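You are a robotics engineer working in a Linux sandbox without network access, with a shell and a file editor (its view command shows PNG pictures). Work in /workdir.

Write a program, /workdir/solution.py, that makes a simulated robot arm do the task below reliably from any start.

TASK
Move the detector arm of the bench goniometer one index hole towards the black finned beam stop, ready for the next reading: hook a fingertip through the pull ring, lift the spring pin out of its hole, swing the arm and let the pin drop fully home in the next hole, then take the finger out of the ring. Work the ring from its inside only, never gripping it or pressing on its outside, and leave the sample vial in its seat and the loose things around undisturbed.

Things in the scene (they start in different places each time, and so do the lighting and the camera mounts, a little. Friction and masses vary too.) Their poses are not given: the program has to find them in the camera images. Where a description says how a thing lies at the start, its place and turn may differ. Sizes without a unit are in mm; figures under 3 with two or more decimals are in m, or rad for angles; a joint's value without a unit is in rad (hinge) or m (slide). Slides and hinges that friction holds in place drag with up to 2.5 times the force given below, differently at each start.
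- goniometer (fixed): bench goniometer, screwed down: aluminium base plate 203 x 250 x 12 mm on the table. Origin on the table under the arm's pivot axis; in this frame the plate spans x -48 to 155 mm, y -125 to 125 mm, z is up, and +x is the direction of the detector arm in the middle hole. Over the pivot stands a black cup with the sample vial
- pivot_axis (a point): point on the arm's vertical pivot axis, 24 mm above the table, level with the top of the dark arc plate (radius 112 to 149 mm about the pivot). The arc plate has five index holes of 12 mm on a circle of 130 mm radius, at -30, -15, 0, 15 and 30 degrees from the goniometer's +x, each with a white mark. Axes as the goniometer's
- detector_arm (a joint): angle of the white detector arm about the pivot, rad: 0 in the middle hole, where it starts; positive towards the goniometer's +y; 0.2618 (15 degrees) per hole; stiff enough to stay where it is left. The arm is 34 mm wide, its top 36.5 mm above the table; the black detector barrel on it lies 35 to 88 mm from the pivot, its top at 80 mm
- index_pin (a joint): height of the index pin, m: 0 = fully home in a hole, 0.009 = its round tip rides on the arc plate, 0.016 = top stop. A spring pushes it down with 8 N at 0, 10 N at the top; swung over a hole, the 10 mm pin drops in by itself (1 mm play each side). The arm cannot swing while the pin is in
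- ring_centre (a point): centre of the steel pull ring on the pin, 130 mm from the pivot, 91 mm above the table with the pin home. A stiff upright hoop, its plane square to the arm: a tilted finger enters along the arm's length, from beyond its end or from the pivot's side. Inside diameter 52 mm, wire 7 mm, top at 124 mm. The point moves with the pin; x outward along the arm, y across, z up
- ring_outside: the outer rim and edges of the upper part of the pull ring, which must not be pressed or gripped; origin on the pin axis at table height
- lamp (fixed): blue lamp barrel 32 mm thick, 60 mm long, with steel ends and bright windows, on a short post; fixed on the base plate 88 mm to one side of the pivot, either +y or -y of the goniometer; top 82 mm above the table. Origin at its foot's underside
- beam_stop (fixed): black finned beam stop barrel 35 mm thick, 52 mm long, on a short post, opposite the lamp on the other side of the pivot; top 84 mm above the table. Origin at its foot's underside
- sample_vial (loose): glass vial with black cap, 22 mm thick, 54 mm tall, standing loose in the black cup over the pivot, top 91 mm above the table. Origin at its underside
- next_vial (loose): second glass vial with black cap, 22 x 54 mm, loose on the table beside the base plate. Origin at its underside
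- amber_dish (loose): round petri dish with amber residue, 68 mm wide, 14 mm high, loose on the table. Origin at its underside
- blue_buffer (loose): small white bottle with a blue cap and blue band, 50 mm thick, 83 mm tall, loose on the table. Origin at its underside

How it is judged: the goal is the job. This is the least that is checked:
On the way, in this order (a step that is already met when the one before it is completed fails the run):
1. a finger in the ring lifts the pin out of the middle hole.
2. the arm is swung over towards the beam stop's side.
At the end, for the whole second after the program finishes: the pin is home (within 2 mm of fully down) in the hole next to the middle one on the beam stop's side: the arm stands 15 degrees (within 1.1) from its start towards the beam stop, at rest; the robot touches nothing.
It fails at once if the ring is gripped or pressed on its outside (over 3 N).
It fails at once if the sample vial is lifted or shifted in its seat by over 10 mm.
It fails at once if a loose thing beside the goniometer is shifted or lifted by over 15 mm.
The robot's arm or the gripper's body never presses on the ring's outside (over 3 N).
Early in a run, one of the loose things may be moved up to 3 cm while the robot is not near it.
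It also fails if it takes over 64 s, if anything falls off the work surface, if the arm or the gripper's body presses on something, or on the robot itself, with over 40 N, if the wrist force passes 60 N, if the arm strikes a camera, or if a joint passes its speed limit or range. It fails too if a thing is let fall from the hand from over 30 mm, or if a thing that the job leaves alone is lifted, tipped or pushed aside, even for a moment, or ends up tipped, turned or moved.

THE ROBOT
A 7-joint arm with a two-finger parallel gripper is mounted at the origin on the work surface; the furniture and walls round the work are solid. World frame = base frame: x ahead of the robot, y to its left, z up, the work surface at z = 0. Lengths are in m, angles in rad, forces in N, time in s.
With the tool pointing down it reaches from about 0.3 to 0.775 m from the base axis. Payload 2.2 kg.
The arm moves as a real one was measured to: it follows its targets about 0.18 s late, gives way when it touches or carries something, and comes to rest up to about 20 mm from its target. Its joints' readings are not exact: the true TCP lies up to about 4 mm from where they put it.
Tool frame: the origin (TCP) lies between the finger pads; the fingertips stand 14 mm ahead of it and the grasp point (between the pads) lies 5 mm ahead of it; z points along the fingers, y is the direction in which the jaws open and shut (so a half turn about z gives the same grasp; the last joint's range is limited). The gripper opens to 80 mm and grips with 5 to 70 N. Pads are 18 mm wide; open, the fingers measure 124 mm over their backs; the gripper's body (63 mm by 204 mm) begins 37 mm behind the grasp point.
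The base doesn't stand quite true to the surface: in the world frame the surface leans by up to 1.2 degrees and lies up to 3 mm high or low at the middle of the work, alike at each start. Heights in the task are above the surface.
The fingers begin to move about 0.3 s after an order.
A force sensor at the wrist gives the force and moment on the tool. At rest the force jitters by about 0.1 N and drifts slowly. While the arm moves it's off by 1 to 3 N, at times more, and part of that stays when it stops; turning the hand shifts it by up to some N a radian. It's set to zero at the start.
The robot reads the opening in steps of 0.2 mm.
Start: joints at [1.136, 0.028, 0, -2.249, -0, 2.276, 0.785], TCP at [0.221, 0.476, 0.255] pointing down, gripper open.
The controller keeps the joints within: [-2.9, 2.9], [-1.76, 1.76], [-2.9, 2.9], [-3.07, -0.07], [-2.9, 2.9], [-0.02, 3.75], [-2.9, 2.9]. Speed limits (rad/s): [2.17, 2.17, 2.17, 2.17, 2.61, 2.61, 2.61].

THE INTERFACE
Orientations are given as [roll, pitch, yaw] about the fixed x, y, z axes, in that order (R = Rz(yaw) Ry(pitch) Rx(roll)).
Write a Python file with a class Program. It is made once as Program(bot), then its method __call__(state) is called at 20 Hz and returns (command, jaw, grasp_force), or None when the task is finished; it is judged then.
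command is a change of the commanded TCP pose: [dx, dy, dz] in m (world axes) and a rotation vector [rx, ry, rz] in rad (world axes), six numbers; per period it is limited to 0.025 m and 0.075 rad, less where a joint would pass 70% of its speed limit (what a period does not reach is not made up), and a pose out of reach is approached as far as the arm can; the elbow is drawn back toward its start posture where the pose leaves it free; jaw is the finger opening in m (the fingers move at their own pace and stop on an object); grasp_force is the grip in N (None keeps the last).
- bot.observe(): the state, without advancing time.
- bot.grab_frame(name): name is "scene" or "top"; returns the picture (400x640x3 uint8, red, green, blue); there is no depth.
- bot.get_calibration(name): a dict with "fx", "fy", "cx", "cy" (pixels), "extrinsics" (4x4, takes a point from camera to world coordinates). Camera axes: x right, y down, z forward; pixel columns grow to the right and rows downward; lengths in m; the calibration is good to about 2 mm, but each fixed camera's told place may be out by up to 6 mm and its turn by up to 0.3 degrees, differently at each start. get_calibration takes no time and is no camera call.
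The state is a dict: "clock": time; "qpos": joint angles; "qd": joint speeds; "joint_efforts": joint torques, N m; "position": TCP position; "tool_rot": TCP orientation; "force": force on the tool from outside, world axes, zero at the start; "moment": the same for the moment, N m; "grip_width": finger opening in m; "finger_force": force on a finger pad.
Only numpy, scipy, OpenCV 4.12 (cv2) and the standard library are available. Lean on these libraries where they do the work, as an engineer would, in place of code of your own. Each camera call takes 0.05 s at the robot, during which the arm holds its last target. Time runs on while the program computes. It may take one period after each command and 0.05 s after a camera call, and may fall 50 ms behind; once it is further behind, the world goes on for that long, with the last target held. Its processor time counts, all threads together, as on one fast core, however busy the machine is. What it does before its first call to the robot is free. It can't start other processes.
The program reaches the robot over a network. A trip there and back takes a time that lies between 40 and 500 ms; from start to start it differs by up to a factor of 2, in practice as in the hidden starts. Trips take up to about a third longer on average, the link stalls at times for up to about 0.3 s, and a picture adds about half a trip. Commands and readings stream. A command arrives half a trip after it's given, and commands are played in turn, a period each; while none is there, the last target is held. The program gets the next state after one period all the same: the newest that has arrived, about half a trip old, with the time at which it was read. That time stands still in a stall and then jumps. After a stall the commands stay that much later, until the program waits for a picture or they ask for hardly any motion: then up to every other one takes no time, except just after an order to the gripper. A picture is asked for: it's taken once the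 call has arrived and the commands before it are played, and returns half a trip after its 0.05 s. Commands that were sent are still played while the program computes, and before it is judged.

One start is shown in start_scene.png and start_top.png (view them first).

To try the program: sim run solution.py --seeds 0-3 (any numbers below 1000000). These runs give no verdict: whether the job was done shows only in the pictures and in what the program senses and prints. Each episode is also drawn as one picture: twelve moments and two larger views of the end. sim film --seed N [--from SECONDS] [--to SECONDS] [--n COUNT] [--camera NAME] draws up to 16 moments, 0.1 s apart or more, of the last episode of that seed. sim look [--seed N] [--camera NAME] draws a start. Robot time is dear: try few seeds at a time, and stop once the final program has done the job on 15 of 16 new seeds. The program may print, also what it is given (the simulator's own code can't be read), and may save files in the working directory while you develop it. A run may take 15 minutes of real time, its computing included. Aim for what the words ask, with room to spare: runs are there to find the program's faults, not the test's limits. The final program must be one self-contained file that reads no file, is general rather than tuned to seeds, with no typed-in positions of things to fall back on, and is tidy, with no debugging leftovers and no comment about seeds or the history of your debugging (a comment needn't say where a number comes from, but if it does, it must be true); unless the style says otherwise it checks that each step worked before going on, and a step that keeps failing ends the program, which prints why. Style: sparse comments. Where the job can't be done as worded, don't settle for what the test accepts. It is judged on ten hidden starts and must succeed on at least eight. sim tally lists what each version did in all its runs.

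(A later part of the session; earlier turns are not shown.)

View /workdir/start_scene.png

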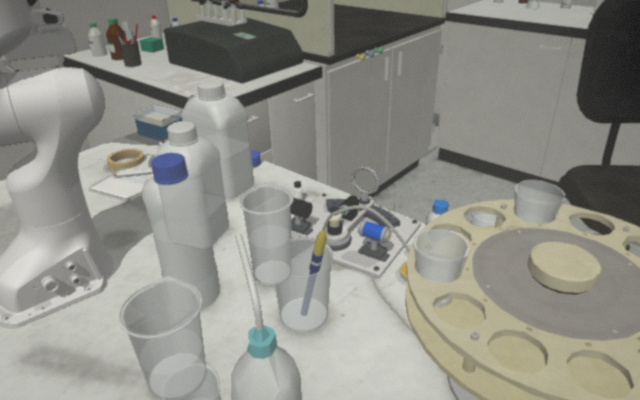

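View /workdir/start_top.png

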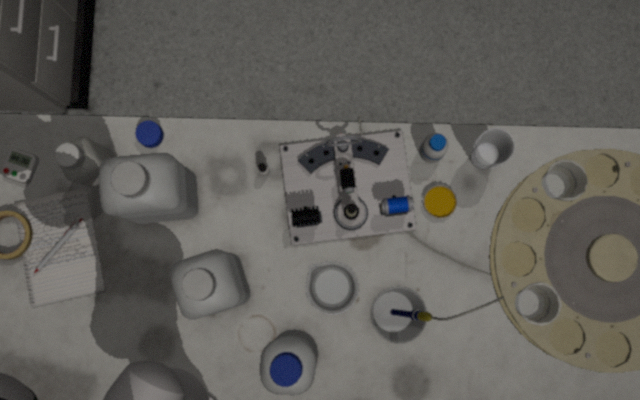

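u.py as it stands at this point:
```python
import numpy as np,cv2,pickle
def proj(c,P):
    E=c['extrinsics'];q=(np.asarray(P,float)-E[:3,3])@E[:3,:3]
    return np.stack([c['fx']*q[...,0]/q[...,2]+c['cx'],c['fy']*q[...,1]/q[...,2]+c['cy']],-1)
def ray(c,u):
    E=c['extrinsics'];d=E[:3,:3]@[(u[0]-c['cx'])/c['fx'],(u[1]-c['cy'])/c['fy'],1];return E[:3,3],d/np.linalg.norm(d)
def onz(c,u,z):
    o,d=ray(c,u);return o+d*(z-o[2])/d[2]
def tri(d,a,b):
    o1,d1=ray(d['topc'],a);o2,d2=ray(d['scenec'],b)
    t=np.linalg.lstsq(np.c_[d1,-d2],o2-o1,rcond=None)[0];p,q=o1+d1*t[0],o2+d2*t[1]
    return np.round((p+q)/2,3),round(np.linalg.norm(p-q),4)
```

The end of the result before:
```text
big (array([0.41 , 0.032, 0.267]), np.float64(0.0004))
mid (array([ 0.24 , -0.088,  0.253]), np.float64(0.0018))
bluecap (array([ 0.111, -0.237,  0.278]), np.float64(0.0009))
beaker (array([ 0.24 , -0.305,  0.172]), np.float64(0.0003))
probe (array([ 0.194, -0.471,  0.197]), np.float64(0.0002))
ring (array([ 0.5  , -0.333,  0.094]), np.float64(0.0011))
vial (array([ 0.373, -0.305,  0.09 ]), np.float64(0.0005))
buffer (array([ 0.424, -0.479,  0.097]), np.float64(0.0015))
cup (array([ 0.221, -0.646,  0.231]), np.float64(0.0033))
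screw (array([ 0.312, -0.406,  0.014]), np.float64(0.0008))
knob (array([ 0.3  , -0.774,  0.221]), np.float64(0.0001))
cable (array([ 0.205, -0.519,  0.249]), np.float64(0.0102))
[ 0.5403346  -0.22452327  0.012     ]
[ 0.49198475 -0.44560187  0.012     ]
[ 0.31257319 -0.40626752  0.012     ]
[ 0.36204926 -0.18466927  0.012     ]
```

```bash
cd /workdir; cat > kin.py <<'E'
import numpy as np
from scipy.spatial.transform import Rotation as Ro
DH=[(0,.333,0),(0,0,-1),(0,.316,1),(.0825,0,1),(-.0825,.384,-1),(0,0,1),(.088,0,1)]
Q0=np.array([1.136,.028,0,-2.249,0,2.276,.785])
def fk(q):
    T=np.eye(4);F=[]
    for (a,d,al),t in zip(DH,q):
        A=np.eye(4);A[:3,:3]=Ro.from_euler('XZ',[al*np.pi/2,t]).as_matrix();A[:3,3]=[a,0,0]+A[:3,2]*d
        T=T@A;F.append(T)
    A=np.eye(4);A[:3,:3]=Ro.from_euler('z',-np.pi/4).as_matrix();A[2,3]=.2104
    T=T@A
    J=np.array([np.r_[np.cross(f[:3,2],T[:3,3]-f[:3,3]),f[:3,2]] for f in F]).T
    return T,J,F
def ik(p,R,q,n=150):
    q=q.copy()
    for i in range(n):
        T,J,F=fk(q);e=np.r_[p-T[:3,3],Ro.from_matrix(R@T[:3,:3].T).as_rotvec()]
        Ji=J.T@np.linalg.inv(J@J.T+1e-4*np.eye(6))
        dq=Ji@e+.1*(np.eye(7)-np.linalg.pinv(J)@J)@(Q0-q)
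        q+=dq*min(1,.1/abs(dq).max())
    return q,np.linalg.norm(e)
def tool(yaw,tilt,spin):
    return Ro.from_euler('ZYZ',[yaw,np.pi+tilt,spin]).as_matrix()
if __name__=='__main__':
    np.set_printoptions(precision=2,suppress=True)
    print(fk(Q0)[0][:3,3]*1000)
    for p in([.5,-.33,.095],[.52,-.38,.095],[.52,-.2,.095]):
      for yaw in(-15,0,15):
        for tilt in(45,55,65):
            q,e=ik(np.array(p),tool(np.radians(yaw),np.radians(tilt),np.pi/2),np.array([-.5,.5,0,-1.5,0,1.5,2]))
            F=fk(q)[2]
            print(p,yaw,tilt,q,round(e,4),round(np.linalg.norm(F[4][:3,3]-[0,0,.333]),3))
E
python3 kin.py
```

```text
[221.06 475.97 249.65]
[0.5, -0.33, 0.095] -15 45 [-0.39  1.   -0.2  -1.15 -0.05  1.38 -1.08] 0.0 0.678
[0.5, -0.33, 0.095] -15 55 [-0.43  1.24 -0.16 -0.73 -0.1   1.04 -1.09] 0.0 0.713
[0.5, -0.33, 0.095] -15 65 [-0.39  1.39 -0.29 -0.53 -0.06  0.82 -1.16] 0.0259 0.719
[0.5, -0.33, 0.095] 0 45 [ 0.14  1.21 -0.97 -1.27  0.41  1.45  4.7 ] 0.0 0.663
[0.5, -0.33, 0.095] 0 55 [ 0.03  1.32 -0.92 -1.01  0.32  1.23  4.73] 0.0 0.694
[0.5, -0.33, 0.095] 0 65 [-0.2   1.48 -0.73 -0.52  0.12  0.91  4.8 ] 0.0027 0.719
[0.5, -0.33, 0.095] 15 45 [ 0.3   1.22 -1.05 -1.44  0.39  1.63  4.48] 0.0 0.637
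[0.5, -0.33, 0.095] 15 55 [ 0.24  1.31 -1.03 -1.26  0.29  1.47  4.51] 0.0 0.663
[0.5, -0.33, 0.095] 15 65 [ 0.17  1.41 -1.02 -1.06  0.2   1.29  4.53] 0.0 0.688
[0.52, -0.38, 0.095] -15 45 [-0.54  1.36 -0.04 -0.46 -0.2   1.07 -1.11] 0.0039 0.719
[0.52, -0.38, 0.095] -15 55 [-0.45  1.35 -0.28 -0.54 -0.04  0.97 -1.18] 0.0352 0.719
[0.52, -0.38, 0.095] -15 65 [-0.41  1.43 -0.39 -0.48 -0.02  0.81 -1.24] 0.0668 0.719
[0.52, -0.38, 0.095] 0 45 [-0.11  1.29 -0.84 -0.91  0.33  1.33  4.74] 0.0 0.702
[0.52, -0.38, 0.095] 0 55 [-0.34  1.47 -0.6  -0.4   0.07  1.    4.83] 0.0128 0.719
[0.52, -0.38, 0.095] 0 65 [-0.3   1.51 -0.66 -0.41  0.03  0.89  4.77] 0.042 0.719
[0.52, -0.38, 0.095] 15 45 [ 0.09  1.26 -0.97 -1.18  0.32  1.57  4.5 ] 0.0 0.675
[0.52, -0.38, 0.095] 15 55 [ 0.    1.37 -0.93 -0.94  0.2   1.37  4.54] 0.0 0.7
[0.52, -0.38, 0.095] 15 65 [-0.19  1.52 -0.79 -0.51 -0.01  1.08  4.58] 0.0048 0.719
[0.52, -0.2, 0.095] -15 45 [-0.21  0.85 -0.17 -1.4   0.05  1.46 -0.92] 0.0 0.643
[0.52, -0.2, 0.095] -15 55 [-0.26  1.02 -0.12 -1.14  0.01  1.2  -0.9 ] 0.0 0.68
[0.52, -0.2, 0.095] -15 65 [-0.31  1.27 -0.06 -0.74 -0.04  0.87 -0.89] 0.0 0.713
[0.52, -0.2, 0.095] 0 45 [ 0.4   1.14 -0.98 -1.43  0.49  1.43  4.82] 0.0 0.638
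[0.52, -0.2, 0.095] 0 55 [ 0.3   1.25 -0.94 -1.21  0.42  1.21  4.84] 0.0 0.671
[0.52, -0.2, 0.095] 0 65 [ 0.17  1.37 -0.89 -0.91  0.35  0.97  4.87] 0.0 0.702
[0.52, -0.2, 0.095] 15 45 [ 0.54  1.16 -1.05 -1.54  0.44  1.57  4.62] 0.0 0.619
[0.52, -0.2, 0.095] 15 55 [ 0.47  1.26 -1.03 -1.36  0.36  1.38  4.63] 0.0 0.649
[0.52, -0.2, 0.095] 15 65 [ 0.39  1.36 -1.01 -1.16  0.28  1.2   4.64] 0.0 0.677
```

```bash
cd /workdir; cat > vis.py <<'E'
import cv2
import numpy as np
from scipy.ndimage import map_coordinates
from scipy.optimize import least_squares, minimize
from scipy.spatial.transform import Rotation

STEP = np.radians(15)
PIN_RADIUS = 0.130
RING_HEIGHT = 0.091
RING_RADIUS = 0.0295
UP = np.array([0.0, 0.0, 1.0])


class Failure(Exception):
    pass


def polar(radius, angle, z=0.0):
    return np.array([radius * np.cos(angle), radius * np.sin(angle), z])


def place(pose, points):
    """Goniometer frame to world; pose is (x, y, yaw)."""
    c, s = np.cos(pose[2]), np.sin(pose[2])
    return np.asarray(points) @ np.array([[c, s, 0], [-s, c, 0], [0, 0, 1]]) + [pose[0], pose[1], 0]


class View:
    def __init__(self, image, calibration):
        self.rgb = image.astype(np.float32)
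        self.log = np.log(self.rgb.mean(axis=2) + 8)
        extrinsics = np.asarray(calibration["extrinsics"])
        self.rot, self.eye = extrinsics[:3, :3], extrinsics[:3, 3]
        self.focal = np.array([calibration["fx"], calibration["fy"]])
        self.centre = np.array([calibration["cx"], calibration["cy"]])

    def project(self, points):
        p = (points - self.eye) @ self.rot
        return p[..., :2] / p[..., 2:] * self.focal + self.centre

    def at_height(self, pixel, z):
        ray = self.rot @ np.append((pixel - self.centre) / self.focal, 1)
        return self.eye + ray * (z - self.eye[2]) / ray[2]


def sample(layer, pixels):
    return map_coordinates(layer, [pixels[..., 1], pixels[..., 0]], order=1, mode="nearest")


def blur(layer, sigma):
    return cv2.GaussianBlur(layer, (0, 0), sigma)


def grid(half, step):
    ticks = np.arange(-half, half + step / 2, step)
    return np.stack(np.meshgrid(ticks, ticks), axis=-1).reshape(-1, 2)


def rough_pose(top):
    """Tries each blue blob as the lamp and scores the pattern of dark parts around it."""
    r, g, b = cv2.split(blur(top.rgb, 1))
    _, _, stats, blobs = cv2.connectedComponentsWithStats((b > 1.3 * r + 12).astype(np.uint8))
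    smooth = blur(top.log, 1.5)
    arc = np.radians([-30, -22, -15, 15, 22, 30])
    light = [polar(0.095, a, 0.012) for a in np.radians([-50, -35, 35, 50])]
    light += [[x, y, 0.012] for x in (0.07, 0.125) for y in (-0.108, 0.108)]
    best = (0.0, None, 0)
    for blob in blobs[(stats[:, 4] > 100) & (stats[:, 4] < 700)]:
        lamp = top.at_height(blob, 0.068)
        for side in (-1, 1):
            dark = [polar(PIN_RADIUS, a, 0.024) for a in arc]
            dark += [[0, 0, 0.08], [0.055, 0, 0.07], [0.075, 0, 0.07], [0, side * 0.078, 0.07], [0, side * 0.098, 0.07]]
            model = np.array(dark + light)
            poses = [np.append((lamp + polar(side * 0.088, yaw + np.pi / 2))[:2], yaw)
                     for yaw in np.radians(np.arange(-90, 90, 1.5))]
            shade = sample(smooth, top.project(np.array([place(p, model) for p in poses])))
            contrast = np.median(shade[:, len(dark):], axis=1, keepdims=True) - shade[:, :len(dark)]
            score = np.tanh(contrast / 0.4).mean(axis=1)
            if score.max() > best[0]:
                best = (score.max(), poses[score.argmax()], side)
    if best[0] < 0.45:
        raise Failure("the goniometer is not in the top picture")
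    print('rough', best) #DBG
    return best[1:]


def find_goniometer(top):
    """Returns the pose, fitted to the index holes and corner screws, and the beam stop's side."""
    pose, side = rough_pose(top)
    marks = np.array([polar(PIN_RADIUS, k * STEP, 0.022) for k in (-2, -1, 1, 2)]
                     + [[x, y, 0.014] for x in (-0.038, 0.145) for y in (-0.114, 0.114)])
    dots = blur(cv2.morphologyEx(blur(top.log, 0.7), cv2.MORPH_BLACKHAT,
                                 cv2.getStructuringElement(cv2.MORPH_ELLIPSE, (9, 9))), 1.2)
    shifts = grid(6, 1)[:, None]
    trials = np.concatenate([top.project(place(pose + [0, 0, turn], marks)) + shifts
                             for turn in np.radians(np.arange(-6, 6.1, 1))])
    pixels = trials[np.minimum(sample(dots, trials), 0.4).sum(axis=1).argmax()]
    near = pixels[:, None] + grid(2, 0.2)
    response = sample(dots, near)
    weight = np.maximum(response - 0.8 * response.max(axis=1, keepdims=True), 1e-9)[..., None]
    pixels = (near * weight).sum(axis=1) / weight.sum(axis=1)
    fit = least_squares(lambda p: (top.project(place(p, marks)) - pixels).ravel(), pose, loss="soft_l1", f_scale=0.7)
    found = (np.linalg.norm(fit.fun.reshape(-1, 2), axis=1) < 1.6) & (response.max(axis=1) > 0.08)
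    print(np.round(fit.fun,1), np.round(response.max(axis=1),2)) #DBG
    if found.sum() < 6:
        raise Failure("the goniometer's holes and screws do not fit its outline")
    return fit.x, side
E
cat > tv.py <<'E'
from vis import *
import pickle,time,glob
np.set_printoptions(precision=4,suppress=True,linewidth=200)
D=[pickle.load(open(f,'rb')) for f in sorted(glob.glob('data/p*.pkl'))]
L=[(d['top'][0],d['topc']) for d in D]+[(cv2.imread(f)[...,::-1],D[0]['topc']) for f in ['start_top.png']+[f'pics/look_{i}.png' for i in range(11,20)]]
for im,c in L:
    t=time.time();print(find_goniometer(View(im,c)),time.time()-t)
E
python3 tv.py
```

```text
rough (np.float32(0.9940281), array([ 0.3751, -0.3048, -0.2356]), 1)
[ 0.  -0.  -0.2  0.7  0.   0.1  0.2  0.   0.3 -0.  -0.3 -0.2  0.4 -0.2 -0.5 -0.2] [0.83 0.93 0.8  0.83 0.6  0.61 0.66 0.63]
(array([ 0.3748, -0.3035, -0.218 ]), 1) 0.03366255760192871
rough (np.float32(0.9930643), array([ 0.3629, -0.218 ,  0.1571]), 1)
[-0.2  0.1  0.  -0.  -0.2 -0.4 -0.   0.4  0.6  0.1 -0.5  0.1  0.8 -0.3 -0.1  0. ] [1.01 1.   1.02 1.03 0.61 0.57 0.63 0.65]
(array([ 0.3615, -0.2169,  0.1762]), 1) 0.03264498710632324
rough (np.float32(0.99276483), array([ 0.3903, -0.2814, -0.2094]), 1)
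[-0.1 -0.1 -0.2  0.7  0.2  0.3  0.3  0.   0.2 -0.3 -0.3 -0.4  0.2 -0.1 -0.3  0. ] [0.99 0.87 1.05 0.96 0.57 0.6  0.63 0.61]
(array([ 0.3896, -0.2802, -0.1836]), 1) 0.02705073356628418
rough (np.float32(0.99532837), array([ 0.3883, -0.3405,  0.1309]), 1)
[-0.  -0.2  0.1 -0.2 -0.2 -0.3 -0.2 -0.3  0.9  0.4 -0.4  0.7  1.  -0.1 -0.7  0. ] [0.93 0.81 0.88 1.   0.69 0.69 0.68 0.64]
(array([ 0.3894, -0.3403,  0.1245]), 1) 0.025796175003051758
rough (np.float32(0.98143744), array([ 0.4011, -0.3299,  0.0262]), 1)
[ 0.  -0.2  0.7  0.7 -0.4  0.  -0.3 -0.1  1.2  0.1 -0.9  0.3  1.1 -0.4 -0.9 -0.3] [0.66 0.7  0.66 0.64 0.54 0.57 0.62 0.56]
(array([ 0.4014, -0.3299,  0.043 ]), 1) 0.025583505630493164
rough (np.float32(0.98491365), array([ 0.3676, -0.3116, -0.1571]), 1)
[-0.1  0.1  0.1  0.1 -0.1  0.2 -0.   0.3  0.3 -0.2 -0.3 -0.3  0.5 -0.  -0.2 -0.2] [0.95 1.08 0.86 0.94 0.58 0.57 0.61 0.6 ]
(array([ 0.3684, -0.31  , -0.1577]), 1) 0.025318622589111328
rough (np.float32(0.9819597), array([ 0.3872, -0.2397, -0.0785]), -1)
[ 0.7  0.   0.2 -0.1 -0.4  0.3 -0.5 -0.5  1.3  1.4 -1.4  0.7  1.8 -0.5 -0.9 -1. ] [0.76 0.8  0.77 0.83 0.54 0.55 0.56 0.58]
(array([ 0.3856, -0.2382, -0.085 ]), -1) 0.024532794952392578
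rough (np.float32(0.9547722), array([ 0.4074, -0.3038, -0.0785]), -1)
[ 0.3  0.2  0.3 -0.2 -0.3 -0.1 -0.3  0.1  1.1  0.7 -1.3  0.3  1.2 -0.4 -1.  -0.6] [0.47 0.46 0.46 0.5  0.45 0.43 0.44 0.46]
(array([ 0.407 , -0.3032, -0.0821]), -1) 0.027213096618652344
rough (np.float32(0.9851538), array([ 0.4024, -0.1926, -0.1047]), 1)
[-0.6  0.  -0.3  0.1 -0.   0.5  0.4  0.3 -0.3 -1.   0.2 -1.1 -0.  -0.   0.5  0.4] [0.89 0.83 0.77 0.95 0.56 0.63 0.59 0.61]
(array([ 0.4064, -0.1895, -0.1083]), 1) 0.027446746826171875
rough (np.float32(0.9829679), array([ 0.3645, -0.2023,  0.1571]), -1)
[ 0.1 -0.1  0.2  0.5 -0.1 -0.  -0.2  0.   0.9  0.2 -0.8  0.4  0.9 -0.8 -1.  -0.3] [0.77 0.8  0.78 0.82 0.54 0.52 0.55 0.57]
(array([ 0.3625, -0.2021,  0.1397]), -1) 0.027135848999023438
rough (np.float32(0.9768786), array([ 0.3999, -0.324 ,  0.1047]), -1)
[ 0.3 -0.   0.3 -0.1 -0.3 -0.1 -0.4  0.2  1.3  0.5 -0.9  0.8  1.2 -1.  -1.3 -0.6] [0.76 0.76 0.81 0.78 0.58 0.56 0.56 0.56]
(array([ 0.3984, -0.3238,  0.0993]), -1) 0.0263364315032959
rough (np.float32(0.9858402), array([ 0.3905, -0.2717, -0.1309]), 1)
[ 0.4 -0.1  0.4 -0.2 -0.3  0.5 -0.6 -0.5  1.   1.3 -1.6  0.4  1.5 -0.3 -1.  -0.8] [0.53 0.46 0.44 0.41 0.48 0.47 0.54 0.49]
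(array([ 0.3898, -0.2709, -0.1327]), 1) 0.027423858642578125
rough (np.float32(0.9938349), array([ 0.3405, -0.2796, -0.2356]), -1)
[-0.   0.1 -0.   0.1 -0.   0.3  0.2  0.   0.3  0.1 -0.3 -0.2  0.3 -0.1 -0.6 -0.3] [0.99 0.91 0.95 0.97 0.6  0.63 0.65 0.72]
(array([ 0.341 , -0.2811, -0.2143]), -1) 0.02751445770263672
```

```bash
cd /workdir; sed -i 's/(-0.114, 0.114)/(-0.113, 0.113)/' vis.py; cat > m1.py <<'E'

import pickle
def hand_rotation(yaw, tilt):
    return Rotation.from_euler("ZYZ", [yaw, np.pi + tilt, SPIN])
SPIN=np.pi/2
def wrist_reach(position, rot):
    axis = rot.apply(UP)
    offset = position - 0.2104 * axis - 0.333 * UP
    along = offset @ axis
    return np.hypot(along, np.linalg.norm(offset - along * axis) - 0.088)
class Program:
    def __init__(self, bot):
        self.bot = bot
        self.state = bot.observe()
        self.sent = self.state["position"].copy()
        self.sent_rot = Rotation.from_euler("xyz", self.state["tool_rot"])
        self.jaw=.08
        self.log=[];self.pics=[]
        self.script = self.run()
    def __call__(self, state):
        self.state = state
        self.log.append(dict(state,sent=self.sent.copy(),srot=self.sent_rot.as_rotvec()))
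        c=next(self.script,None)
        if c is None:
            pickle.dump((self.log,self.pics),open('/workdir/data/m1.pkl','wb'));return None
        return c,self.jaw,40
    def send(self,p,r):
        c=np.r_[p-self.sent,(r*self.sent_rot.inv()).as_rotvec()]
        self.sent,self.sent_rot=p,r
        return c
    def look(self,n):
        im,c=self.bot.grab_frame(n),self.bot.get_calibration(n)
        self.pics.append((n,im,c,self.bot.observe()))
        return View(im,c)
    def line(self,p,r,T):
        p0,r0=self.sent,self.sent_rot;w=(r*r0.inv()).as_rotvec();n=int(T*20)
        for i in range(1,n+1):
            s=(1-np.cos(np.pi*i/n))/2
            yield self.send(p0+s*(p-p0),Rotation.from_rotvec(s*w)*r0)
    def wait(self,T):
        for i in range(int(T*20)): yield np.zeros(6)
    def run(self):
        global SPIN
        pose,side=find_goniometer(self.look('top'));self.look('scene')
        ring=place(pose,[PIN_RADIUS,0,RING_HEIGHT])
        yaw=pose[2]+np.radians(15);SPIN=-np.pi/2
        R=hand_rotation(yaw,np.radians(50))
        ax=R.apply(UP);up=R.apply([0,1,0]);up*=np.sign(up[2])
        goal=ring+.04*up-.014*ax-.05*ax
        print(wrist_reach(goal,R),R.apply([0,1,0]))
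        yield from self.line(self.sent+[0,0,.17],self.sent_rot,1.5)
        p0,r0=self.sent,self.sent_rot
        a0,a1=np.arctan2(p0[1],p0[0]),np.arctan2(goal[1],goal[0]);ra,rb=np.hypot(*p0[:2]),np.hypot(*goal[:2])
        w=(hand_rotation(yaw,0)*r0.inv()).as_rotvec();print(w)
        if w[2]>0:
            SPIN=np.pi/2;w=(hand_rotation(yaw,0)*r0.inv()).as_rotvec();R=hand_rotation(yaw,np.radians(50));print('spin+',w,R.apply([0,1,0]))
        for i in range(1,71):
            s=(1-np.cos(np.pi*i/70))/2
            yield self.send(polar(ra+s*(rb-ra),a0+s*(a1-a0),p0[2]),Rotation.from_rotvec(s*w)*r0)
        yield from self.line(goal+[0,0,.06],R,2.5)
        yield from self.wait(1.5)
        self.look('top');self.look('scene')
        for d in([0,.02,0],[0,-.02,0],[-.02,0,0],[.02,0,0],[0,0,.02],[0,0,-.02]):
            yield from self.line(self.sent+d,R,1.2)
            yield from self.wait(.8)
        yield from self.line(goal,R,1.5)
        yield from self.wait(1.)
        self.look('top');self.look('scene')
        self.jaw=.04
        yield from self.wait(1.5)
        self.look('top');self.look('scene')
E
cat vis.py m1.py > t1.py; sim run t1.py --seeds 0; python3 -c "
from u import *
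from scipy.spatial.transform import Rotation as R
np.set_printoptions(precision=2,suppress=True,linewidth=200)
L,P=pickle.load(open('data/m1.pkl','rb'))
for s in L[::6]: print('%.2f'%s['clock'],s['position']*1e3,(s['position']-s['sent'])*1e3,np.degrees((R.from_euler('xyz',s['tool_rot'])*R.from_rotvec(s['srot']).inv()).as_rotvec()),s['force'],s['qpos'])
T=[]
for n,im,c,s in P[2:]:
    u=proj(c,s['position']).astype(int);T.append(cv2.resize(cv2.getRectSubPix(im,(151,151),(float(u[0]),float(u[1])))[...,::-1],None,fx=4,fy=4,interpolation=cv2.INTER_CUBIC))
cv2.imwrite('z.png',np.vstack([np.hstack(T[::2]),np.hstack(T[1::2])]))
"
```

View /workdir/z.png

```text
seed 0: ran (27.76 s)
  peaks (forces smoothed over 0.04 s; joint_speed as a share of its limit): {'wrist_N': 0.76, 'joint_speed': 0.25}
  printed:
    rough (np.float32(0.9940281), array([ 0.37512049, -0.30476486, -0.23561945]), 1)
    [ 0.  -0.  -0.2  0.7  0.   0.1  0.2  0.  -0.1 -0.2  0.2 -0.1 -0.  -0.3
     -0.1 -0.1] [0.83 0.93 0.8  0.83 0.61 0.61 0.66 0.63]
    0.6945862673575715 [-0.64216899 -0.02819402  0.76604444]
    [-1.34978070e-03 -6.79497368e-03 -2.66290763e+00]
seed 0 drawn, picture: /workdir/pics/film_4_0.png
1 run
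0.00 [220.91 475.66 252.09] [0. 0. 0.] [-0. -0.  0.] [0. 0. 0.] [ 1.14  0.03  0.   -2.25 -0.    2.28  0.79]
0.57 [220.91 475.66 252.09] [  0.     0.   -16.23] [ 0. -0. -0.] [-0.07 -0.14 -0.05] [ 1.14  0.03  0.   -2.25  0.    2.28  0.79]
0.88 [221.8  477.57 260.27] [  0.89   1.91 -50.55] [ 0.35 -0.16  0.  ] [-0.17 -0.02 -1.17] [ 1.14  0.02  0.   -2.24  0.    2.26  0.79]
1.17 [222.24 478.52 303.96] [  1.33   2.86 -59.39] [ 0.42 -0.2   0.  ] [ 0.14  0.04 -0.57] [ 1.14 -0.03  0.   -2.18 -0.    2.16  0.79]
1.47 [221.82 477.62 358.96] [  0.91   1.96 -46.9 ] [ 0.58 -0.27  0.  ] [ 0.01 -0.   -0.02] [ 1.14 -0.09  0.   -2.1   0.    2.02  0.79]
1.77 [221.83 477.64 401.18] [  0.92   1.98 -20.91] [ 0.69 -0.32  0.  ] [-0.26  0.7  -0.1 ] [ 1.14 -0.11  0.   -2.02  0.    1.92  0.79]
2.07 [222.28 478.5  414.93] [-13.85   8.28  -7.15] [ 0.74 -0.36  2.74] [-0.18  0.35 -0.34] [ 1.14 -0.11  0.   -1.99 -0.    1.88  0.79]
2.37 [236.65 471.66 415.18] [-43.27  20.14  -6.91] [ 0.78 -0.31  8.63] [-0.97  0.32 -0.65] [ 1.12 -0.11 -0.02 -1.99  0.    1.88  0.79]
2.67 [282.05 448.22 417.19] [-64.16  34.74  -4.89] [ 1.1  -0.34 13.17] [ 0.42  0.28 -0.19] [ 1.07 -0.11 -0.06 -1.98  0.    1.88  0.84]
2.97 [349.49 408.08 417.04] [-74.7   58.46  -5.05] [ 1.24 -0.41 16.8 ] [2.38 0.15 0.59] [ 0.99 -0.09 -0.12 -1.96 -0.    1.88  0.92]
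3.27 [430.59 339.77 416.34] [-68.74  82.39  -5.74] [ 1.1  -0.61 18.81] [ 3.89 -1.65  0.75] [ 0.87 -0.05 -0.2  -1.92  0.    1.88  1.03]
3.57 [503.02 246.66 416.27] [-53.87 105.1   -5.82] [ 0.59 -0.89 20.56] [ 4.72 -4.86 -0.21] [ 0.74 -0.02 -0.28 -1.87 -0.    1.87  1.14]
3.87 [558.3  127.54 416.35] [-28.8  113.06  -5.74] [-0.41 -1.   20.47] [ 6.09 -5.17 -0.56] [ 0.59  0.02 -0.36 -1.83 -0.    1.86  1.26]
4.17 [584.98  -3.89 416.59] [ -4.16 103.73  -5.49] [-1.04 -0.75 18.41] [ 4.89 -9.42  0.26] [ 0.42  0.07 -0.44 -1.78  0.01  1.85  1.37]
4.47 [ 583.3  -120.54  416.82] [12.1  89.47 -5.26] [-1.09 -0.51 16.09] [ 3.76 -8.69 -0.98] [ 0.27  0.11 -0.49 -1.73  0.04  1.84  1.47]
4.77 [ 563.52 -219.38  417.15] [16.81 63.77 -4.94] [-1.09 -0.32 12.17] [  1.35 -12.35   0.33] [ 0.12  0.14 -0.52 -1.69  0.06  1.83  1.55]
5.07 [ 539.04 -288.57  417.46] [10.22 34.44 -4.63] [-1.1  -0.19  7.47] [  1.61 -12.14  -1.2 ] [-0.    0.17 -0.53 -1.66  0.07  1.82  1.62]
5.36 [ 522.29 -325.24  417.76] [-2.72  5.36 -3.54] [-1.14 -0.3   2.66] [  0.49 -11.65   0.22] [-0.08  0.18 -0.52 -1.64  0.08  1.82  1.66]
5.67 [ 520.84 -329.27  416.58] [-4.18  1.33  6.82] [-0.5  -3.13  1.24] [  0.99 -11.42   0.37] [-0.13  0.19 -0.47 -1.64  0.08  1.81  1.68]
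5.96 [ 521.63 -325.66  405.32] [-3.39  4.94 19.36] [ 0.54 -6.68  1.08] [  1.02 -11.42   0.34] [-0.17  0.21 -0.43 -1.62  0.07  1.78  1.69]
6.27 [ 520.53 -324.71  380.11] [-4.49  5.89 26.88] [ 0.8  -8.58  1.06] [ -0.28 -11.72  -0.32] [-0.2   0.27 -0.38 -1.58  0.02  1.71  1.71]
6.57 [ 519.78 -323.93  346.97] [-5.24  6.67 30.8 ] [ 0.95 -9.49  1.05] [ -0.44 -12.02  -0.77] [-0.22  0.37 -0.35 -1.52 -0.04  1.62  1.74]
6.88 [ 519.2  -323.69  308.89] [-5.82  6.91 28.89] [ 1.01 -8.9   1.03] [  0.61 -11.31   0.07] [-0.23  0.5  -0.32 -1.43 -0.1   1.51  1.76]
7.17 [ 519.07 -323.91  273.99] [-5.95  6.69 24.2 ] [ 1.   -7.59  1.03] [  0.3  -10.44   0.1 ] [-0.24  0.63 -0.3  -1.32 -0.15  1.4   1.77]
7.47 [ 519.5  -324.56  244.08] [-5.51  6.04 14.3 ] [ 0.86 -5.    1.02] [ -0.23 -10.91  -1.42] [-0.24  0.76 -0.29 -1.2  -0.19  1.3   1.77]
7.77 [ 520.75 -325.32  224.12] [-4.27  5.28  1.34] [ 0.44 -1.8   0.87] [ -0.27 -10.98  -1.36] [-0.25  0.87 -0.29 -1.1  -0.21  1.22  1.77]
8.07 [ 522.59 -326.47  217.05] [-2.42  4.13 -5.73] [ 0.11 -0.19  0.79] [ -0.29 -11.16  -1.24] [-0.25  0.91 -0.29 -1.05 -0.22  1.19  1.77]
8.37 [ 523.47 -327.33  218.9 ] [-1.55  3.27 -3.88] [ 0.07 -0.31  0.74] [ -0.51 -11.66  -0.95] [-0.26  0.91 -0.28 -1.04 -0.23  1.18  1.77]
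8.67 [ 523.55 -327.42  218.88] [-1.47  3.18 -3.9 ] [ 0.12 -0.31  0.8 ] [ -0.53 -11.56  -1.06] [-0.26  0.91 -0.28 -1.04 -0.23  1.18  1.77]
8.97 [ 523.57 -327.45  218.79] [-1.44  3.15 -3.99] [ 0.16 -0.29  0.84] [ -0.48 -11.59  -0.94] [-0.26  0.91 -0.28 -1.04 -0.23  1.18  1.77]
9.27 [ 523.59 -327.53  218.75] [-1.43  3.07 -4.03] [ 0.19 -0.29  0.88] [ -0.44 -11.47  -0.9 ] [-0.26  0.91 -0.27 -1.04 -0.23  1.18  1.77]
9.93 [ 523.68 -327.44  218.66] [-1.34  0.23 -4.12] [ 0.24 -0.28  0.92] [ -0.71 -11.55  -0.94] [-0.26  0.91 -0.27 -1.04 -0.23  1.18  1.77]
10.23 [ 524.75 -325.29  217.97] [-0.27 -4.69 -4.81] [ 0.38 -0.33  1.01] [ -0.64 -11.43  -1.05] [-0.26  0.91 -0.27 -1.04 -0.23  1.18  1.77]
10.53 [ 526.92 -320.87  216.59] [ 1.9  -7.34 -6.19] [ 0.36 -0.44  0.94] [ -0.34 -11.44  -1.09] [-0.26  0.91 -0.25 -1.04 -0.23  1.18  1.79]
10.83 [ 529.15 -316.29  215.75] [ 4.14 -5.69 -7.03] [ 0.24 -0.48  0.95] [ -0.53 -11.56  -1.02] [-0.26  0.91 -0.25 -1.04 -0.23  1.18  1.8 ]
11.13 [ 530.06 -314.2   215.31] [ 5.05 -3.6  -7.47] [ 0.18 -0.46  0.98] [ -0.38 -11.6   -1.39] [-0.26  0.91 -0.25 -1.04 -0.23  1.18  1.8 ]
11.43 [ 529.99 -314.17  215.33] [ 4.97 -3.57 -7.45] [ 0.18 -0.45  0.97] [ -0.5  -11.38  -1.42] [-0.26  0.91 -0.25 -1.04 -0.23  1.18  1.8 ]
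11.73 [ 530.05 -313.98  215.34] [ 5.03 -3.04 -7.44] [ 0.18 -0.46  0.97] [ -0.33 -11.5   -1.37] [-0.26  0.91 -0.25 -1.04 -0.23  1.18  1.8 ]
12.03 [ 530.06 -313.9   215.33] [ 5.05  1.7  -7.45] [ 0.18 -0.46  0.97] [ -0.35 -11.53  -1.43] [-0.26  0.91 -0.25 -1.04 -0.23  1.18  1.8 ]
12.33 [ 529.31 -315.43  215.62] [ 4.29  7.76 -7.16] [ 0.03 -0.37  0.93] [ -0.34 -10.86  -0.99] [-0.26  0.91 -0.25 -1.04 -0.24  1.18  1.8 ]
12.63 [ 525.94 -321.34  215.99] [ 0.93  7.92 -6.79] [-0.16 -0.27  0.46] [ -0.51 -11.07  -0.96] [-0.27  0.91 -0.25 -1.04 -0.24  1.18  1.8 ]
12.93 [ 524.2  -325.63  217.  ] [-0.81  4.97 -5.78] [-0.32 -0.35  0.12] [ -0.26 -11.48  -1.12] [-0.28  0.91 -0.25 -1.03 -0.24  1.18  1.8 ]
13.23 [ 524.34 -326.26  217.56] [-0.68  4.34 -5.22] [-0.37 -0.44  0.08] [ -0.12 -11.33  -1.08] [-0.28  0.91 -0.25 -1.03 -0.24  1.18  1.8 ]
13.53 [ 524.34 -326.26  217.56] [-0.68  4.34 -5.22] [-0.37 -0.44  0.08] [ -0.24 -11.34  -1.1 ] [-0.28  0.91 -0.25 -1.03 -0.24  1.18  1.8 ]
13.83 [ 524.34 -326.27  217.56] [ 0.66  4.33 -5.22] [-0.37 -0.44  0.08] [ -0.36 -11.43  -1.06] [-0.28  0.91 -0.25 -1.03 -0.24  1.18  1.8 ]
14.13 [ 524.19 -326.6   217.67] [ 6.58  4.   -5.12] [-0.42 -0.41  0.09] [ -0.31 -11.22  -1.08] [-0.28  0.91 -0.25 -1.03 -0.24  1.18  1.8 ]
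14.44 [ 521.37 -328.24  216.83] [11.35  2.36 -5.95] [-0.45 -0.03 -0.05] [ -0.16 -11.43  -1.57] [-0.28  0.91 -0.25 -1.04 -0.25  1.18  1.8 ]
14.74 [ 514.12 -328.54  216.97] [ 8.76  2.06 -5.81] [-0.2   0.47 -0.19] [ -0.49 -11.53  -1.46] [-0.28  0.89 -0.25 -1.08 -0.25  1.19  1.8 ]
15.03 [ 509.55 -328.7   218.13] [ 4.54  1.9  -4.65] [-0.02  0.44 -0.21] [ -0.48 -11.51  -1.21] [-0.28  0.86 -0.25 -1.12 -0.25  1.2   1.8 ]
15.33 [ 508.42 -328.63  217.99] [ 3.4   1.97 -4.79] [ 0.04  0.48 -0.22] [ -0.51 -11.5   -1.15] [-0.28  0.86 -0.25 -1.12 -0.25  1.2   1.8 ]
15.63 [ 508.29 -328.66  217.82] [ 3.27  1.94 -4.96] [ 0.04  0.5  -0.22] [ -0.44 -11.62  -1.18] [-0.28  0.86 -0.25 -1.12 -0.25  1.2   1.8 ]
15.93 [ 508.28 -328.69  217.85] [ 0.33  1.91 -4.93] [ 0.03  0.5  -0.22] [ -0.37 -11.55  -1.07] [-0.28  0.86 -0.25 -1.12 -0.25  1.2   1.8 ]
16.23 [ 508.29 -328.67  217.84] [-6.73  1.93 -4.94] [ 0.03  0.5  -0.22] [ -0.49 -11.6   -1.19] [-0.28  0.86 -0.25 -1.12 -0.25  1.2   1.8 ]
16.53 [ 512.   -327.91  219.83] [-10.09   2.69  -2.95] [-0.07 -0.02  0.03] [ -0.6  -11.15  -0.98] [-0.28  0.86 -0.24 -1.11 -0.25  1.2   1.8 ]
16.83 [ 518.05 -328.36  220.26] [-6.97  2.24 -2.52] [-0.43 -0.4   0.24] [ -0.43 -11.25  -1.25] [-0.28  0.88 -0.24 -1.08 -0.25  1.19  1.8 ]
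17.12 [ 522.03 -328.28  219.11] [-2.99  2.32 -3.67] [-0.65 -0.26  0.28] [ -0.42 -11.39  -0.63] [-0.28  0.9  -0.24 -1.05 -0.25  1.18  1.8 ]
17.43 [ 522.94 -328.29  219.09] [-2.08  2.31 -3.69] [-0.7  -0.27  0.29] [ -0.56 -11.62  -1.16] [-0.28  0.91 -0.24 -1.04 -0.25  1.18  1.8 ]
17.73 [ 523.04 -328.29  219.3 ] [-1.97  2.31 -3.82] [-0.71 -0.29  0.29] [ -0.63 -11.75  -1.38] [-0.28  0.91 -0.24 -1.04 -0.25  1.18  1.8 ]
18.03 [ 523.06 -328.21  219.73] [-1.96  2.39 -8.05] [-0.71 -0.27  0.27] [ -0.51 -11.77  -1.14] [-0.28  0.91 -0.24 -1.04 -0.25  1.18  1.8 ]
18.33 [ 523.64 -327.68  223.51] [ -1.38   2.92 -11.86] [-0.76 -0.25  0.12] [ -0.26 -11.93  -1.12] [-0.28  0.91 -0.24 -1.03 -0.25  1.17  1.8 ]
18.64 [ 524.78 -326.89  229.77] [ -0.23   3.71 -11.67] [-0.86 -0.28 -0.09] [ -0.7  -11.19  -1.23] [-0.28  0.91 -0.24 -1.01 -0.25  1.15  1.8 ]
18.93 [ 525.69 -326.33  234.34] [ 0.67  4.27 -8.44] [-0.95 -0.34 -0.23] [ -0.13 -11.51  -1.36] [-0.28  0.91 -0.24 -1.   -0.25  1.14  1.8 ]
19.23 [ 525.94 -326.24  235.32] [ 0.93  4.36 -7.46] [-0.97 -0.37 -0.25] [ -0.2  -11.52  -1.18] [-0.28  0.91 -0.24 -1.   -0.25  1.14  1.8 ]
19.53 [ 525.95 -326.23  235.32] [ 0.93  4.37 -7.46] [-0.97 -0.37 -0.25] [ -0.22 -11.61  -1.33] [-0.28  0.91 -0.24 -1.   -0.25  1.14  1.8 ]
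19.83 [ 525.95 -326.23  235.32] [ 0.93  4.37 -6.12] [-0.97 -0.37 -0.25] [ -0.17 -11.53  -1.24] [-0.28  0.91 -0.24 -1.   -0.25  1.14  1.8 ]
20.13 [ 525.94 -326.24  235.32] [ 0.93  4.36 -0.05] [-0.97 -0.37 -0.25] [ -0.21 -11.55  -1.17] [-0.28  0.91 -0.24 -1.   -0.25  1.14  1.8 ]
20.43 [ 525.63 -326.14  233.35] [0.62 4.46 5.57] [-0.92 -0.19 -0.25] [ -0.12 -11.61  -0.96] [-0.28  0.91 -0.24 -1.   -0.25  1.14  1.8 ]
20.73 [ 524.58 -325.84  227.01] [-0.44  4.76  3.89] [-0.75  0.4  -0.25] [ -0.39 -11.25  -1.47] [-0.28  0.92 -0.24 -1.   -0.25  1.14  1.8 ]
21.04 [ 524.4  -325.92  222.97] [-0.62  4.68  0.19] [-0.69  0.63 -0.18] [ -0.65 -11.38  -1.06] [-0.28  0.93 -0.24 -1.   -0.25  1.14  1.8 ]
21.33 [ 524.41 -325.93  222.82] [-0.6   4.67  0.04] [-0.69  0.63 -0.18] [ -0.43 -11.33  -0.91] [-0.28  0.93 -0.24 -1.   -0.25  1.14  1.8 ]
21.63 [ 524.41 -325.93  222.82] [-0.6   4.67  0.04] [-0.69  0.63 -0.18] [ -0.52 -11.34  -1.04] [-0.28  0.93 -0.24 -1.   -0.25  1.14  1.8 ]
21.93 [ 524.47 -325.97  222.77] [-0.55  4.63  5.72] [-0.7   0.61 -0.17] [ -0.5  -11.21  -0.63] [-0.28  0.93 -0.24 -1.   -0.25  1.14  1.8 ]
22.15 [ 525.11 -326.45  220.33] [ 0.09  4.15 18.28] [-0.74  0.53 -0.04] [ -0.49 -11.21  -1.01] [-0.28  0.93 -0.24 -1.   -0.25  1.14  1.8 ]
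22.53 [ 525.28 -327.74  207.38] [ 0.27  2.86 23.87] [-0.68  0.78  0.33] [ -0.34 -11.2   -0.9 ] [-0.28  0.95 -0.24 -1.   -0.25  1.16  1.8 ]
22.83 [ 525.28 -329.2   194.83] [ 0.27  1.4  26.32] [-0.64  0.77  0.81] [ -0.   -10.79  -1.05] [-0.28  0.96 -0.24 -1.01 -0.25  1.19  1.8 ]
23.13 [ 524.45 -330.42  176.19] [-0.56  0.18 13.41] [-0.49  1.13  1.36] [ -0.19 -11.14  -1.  ] [-0.28  0.98 -0.24 -1.02 -0.25  1.22  1.8 ]
23.43 [ 524.2  -330.8   165.83] [-0.82 -0.2   3.05] [-0.46  1.28  1.57] [ -0.34 -11.22  -0.95] [-0.28  0.99 -0.24 -1.03 -0.25  1.23  1.8 ]
23.73 [ 524.2  -330.81  164.66] [-0.81 -0.21  1.88] [-0.46  1.28  1.57] [ -0.36 -11.42  -0.91] [-0.28  1.   -0.24 -1.03 -0.25  1.23  1.8 ]
24.03 [ 524.21 -330.79  164.63] [-0.81 -0.19  1.85] [-0.45  1.28  1.57] [ -0.35 -11.49  -1.08] [-0.28  1.   -0.24 -1.03 -0.25  1.23  1.8 ]
24.82 [ 524.21 -330.77  164.58] [-0.81 -0.17  1.8 ] [-0.45  1.27  1.56] [ -0.33 -11.43  -1.03] [-0.28  1.   -0.24 -1.03 -0.25  1.23  1.8 ]
25.12 [ 524.21 -330.75  164.56] [-0.8  -0.15  1.78] [-0.44  1.27  1.55] [ -0.33 -11.53  -1.02] [-0.28  1.   -0.24 -1.03 -0.25  1.23  1.8 ]
25.43 [ 524.21 -330.74  164.53] [-0.81 -0.14  1.75] [-0.44  1.27  1.55] [ -0.31 -11.41  -1.13] [-0.28  1.   -0.24 -1.03 -0.25  1.23  1.8 ]
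25.72 [ 524.21 -330.73  164.51] [-0.81 -0.13  1.73] [-0.43  1.27  1.55] [ -0.37 -11.31  -1.05] [-0.28  1.   -0.24 -1.03 -0.25  1.23  1.8 ]
26.02 [ 524.21 -330.72  164.49] [-0.8  -0.12  1.71] [-0.43  1.26  1.54] [ -0.3  -11.42  -0.96] [-0.28  1.   -0.24 -1.03 -0.25  1.23  1.8 ]
```

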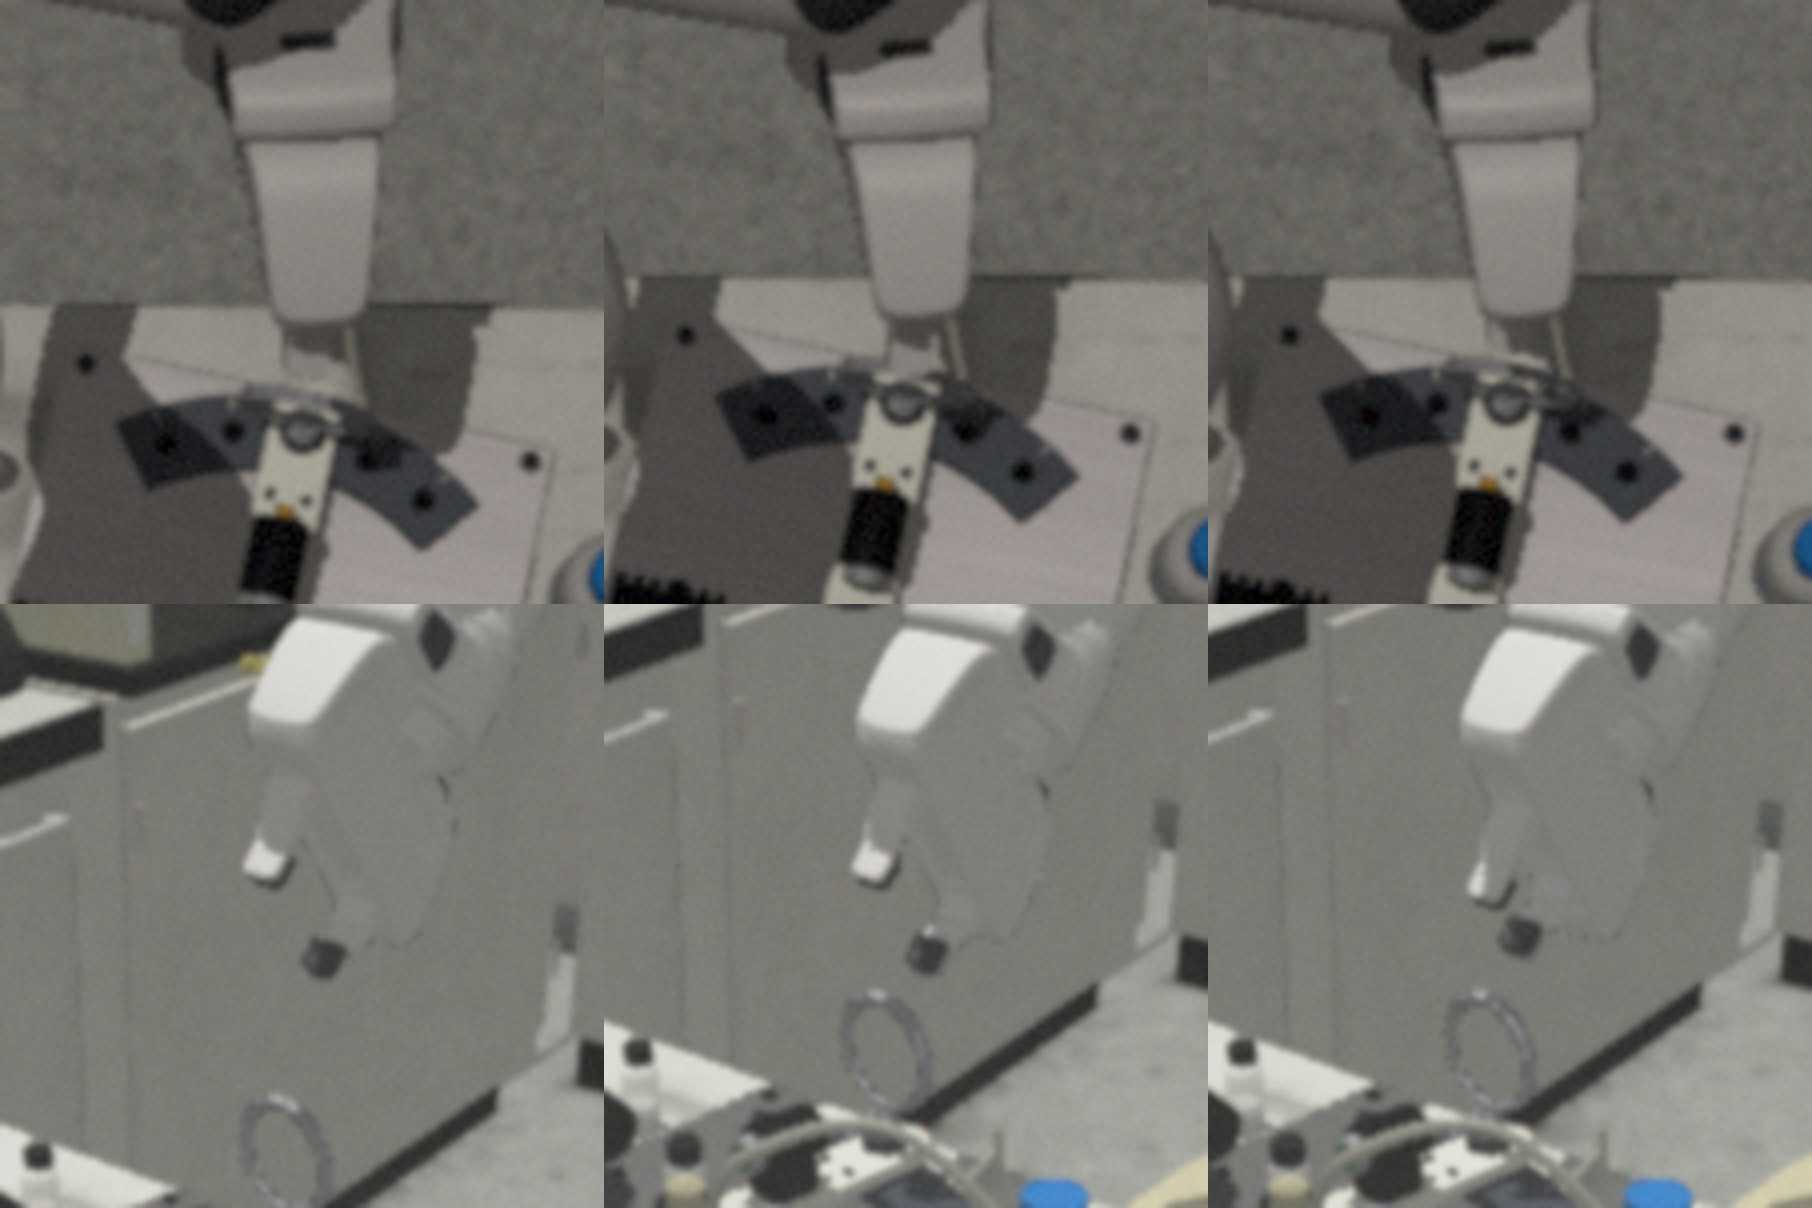

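```bash
cd /workdir; cat > vis2.py <<'E'


def find_ring(scene, pose):
    """Pixel offset of the ring from where the pose puts it, or None."""
    angles = np.radians(np.arange(-150, 151, 6))
    spokes = np.column_stack([0 * angles, np.sin(angles), np.cos(angles)])
    wire = scene.project(place(pose, RING + RING_RADIUS * spokes))
    normal = np.gradient(wire, axis=0)[:, ::-1] * [1, -1]
    normal *= 3 / np.linalg.norm(normal, axis=1, keepdims=True)
    shifts = grid(14, 0.5)
    pixels = wire + shifts[:, None]
    rgb = np.log(blur(scene.rgb, 0.8) + 8)
    score = 0
    for layer, scale, polarities in ((rgb.mean(axis=2), 0.1, (1, -1)), (rgb[..., 2] - rgb[..., 1], 0.04, (1,))):
        sides = np.array([sample(layer, pixels + k * normal) for k in (1, -1)])
        steps = sample(layer, pixels) - sides
        ridge = np.max([(k * steps).min(axis=0) for k in polarities], axis=0)
        score = score + np.tanh(np.maximum(ridge, 0) / scale).mean(axis=1)
    shift = shifts[score.argmax()]
    rival = score[np.linalg.norm(shifts - shift, axis=1) > 5].max()
    print('ring', shift, score.max(), rival) #DBG
    return shift if score.max() > 1.3 * rival else None


def find_pad(scene, empty, expected):
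    """Pixel offset of the black finger pad from where the joints put it, or None."""
    shifts = grid(10, 0.25)
    pixels = scene.project(expected) + shifts
    blob = np.minimum(blur(scene.log, 7) - blur(scene.log, 2.5), blur(empty.log - scene.log, 2.5))
    score = sample(blob, pixels)
    shift = shifts[score.argmax()]
    print('pad', shift, score.max()) #DBG
    return shift if score.max() > 0.12 and np.abs(shift).max() < 9.5 else None


def ring_correction(scene, ring, shift):
    """Most likely error of the ring's place, given its pixel offset relative to the pad's."""
    jacobian = (scene.project(ring + 0.001 * np.eye(3)) - scene.project(ring)).T / 0.001
    prior = np.diag([0.005, 0.005, 0.004]) ** 2
    return prior @ jacobian.T @ np.linalg.solve(jacobian @ prior @ jacobian.T + 0.5 * np.eye(2), shift)


def arm_angle(top, pose):
    """Angle of the black detector barrel about the pivot."""
    barrel = [[x, y, 0.066] for x in np.linspace(0.052, 0.078, 8) for y in np.linspace(-0.014, 0.014, 15)]
    angles = np.radians(np.arange(-35, 35, 0.25))
    points = np.array([place(pose + [0, 0, a], barrel) for a in angles])
    return angles[sample(top.log, top.project(points)).mean(axis=1).argmin()]
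E
sed -i 's/^RING_HEIGHT = 0.091/RING = np.array([PIN_RADIUS, 0.0, 0.091])/' vis.py
cat vis.py vis2.py > v.py; python3 -c "
from v import *
import pickle,glob,time
for f in sorted(glob.glob('data/p*')):
    d=pickle.load(open(f,'rb'));top=View(d['top'][0],d['topc']);p,s=find_goniometer(top);t=time.time();find_ring(View(d['scene'][0],d['scenec']),p);print(np.degrees(arm_angle(top,p)),time.time()-t)
L,P=pickle.load(open('data/m1.pkl','rb'))
e=View(*P[1][1:3]);T=[]
for n,im,c,s in P[3::2]:
    R=Rotation.from_euler('xyz',s['tool_rot']);v=View(im,c);w=s['grip_width']/2
    x=s['position']+R.apply([0,-w,.005]);find_pad(v,e,x)
    u=v.project(x).astype(int)-[30,40];z=cv2.resize(im[u[1]:u[1]+60,u[0]:u[0]+60,::-1],None,fx=10,fy=10,interpolation=cv2.INTER_CUBIC)
    for k in(-1,1):
      q=(v.project(s['position']+R.apply([[.009,k*w,.014],[-.009,k*w,.014],[-.009,k*w,-.004],[.009,k*w,-.004]]))-u+.5)*10
      cv2.polylines(z,[q.astype(np.int32)],True,(0,0,255))
    T.append(z)
cv2.imwrite('z.png',np.hstack(T))
"
```

View /workdir/z.png

```text
rough (np.float32(0.9940281), array([ 0.37512049, -0.30476486, -0.23561945]), 1)
[ 0.  -0.  -0.2  0.7  0.   0.1  0.2  0.  -0.1 -0.2  0.2 -0.1 -0.  -0.3
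 -0.1 -0.1] [0.83 0.93 0.8  0.83 0.61 0.61 0.66 0.63]
ring [ 0.5 -1. ] 1.0661381 0.4058835
-2.0 0.06535959243774414
rough (np.float32(0.9930643), array([ 0.36288834, -0.21799607,  0.15707963]), 1)
[-0.3  0.2  0.   0.  -0.3 -0.5 -0.   0.4  0.1  0.  -0.   0.1  0.2 -0.2
  0.3 -0. ] [1.01 1.01 1.02 1.04 0.6  0.57 0.63 0.65]
ring [ 4.5 -0.5] 1.3303599 0.37719643
1.5000000000000002 0.06475162506103516
rough (np.float32(0.99276483), array([ 0.39033361, -0.2813672 , -0.20943951]), 1)
[-0.1 -0.1 -0.2  0.7  0.2  0.3  0.3  0.1 -0.3 -0.4  0.2 -0.3 -0.2 -0.2
  0.1  0.1] [0.99 0.87 1.05 0.96 0.57 0.59 0.62 0.61]
ring [-3.   0.5] 1.1296749 0.4278378
-2.25 0.061490535736083984
pad [ 0.   -0.25] 0.36440378
pad [ 0.   -0.25] 0.3484257
pad [1.   0.25] 0.3482845
```

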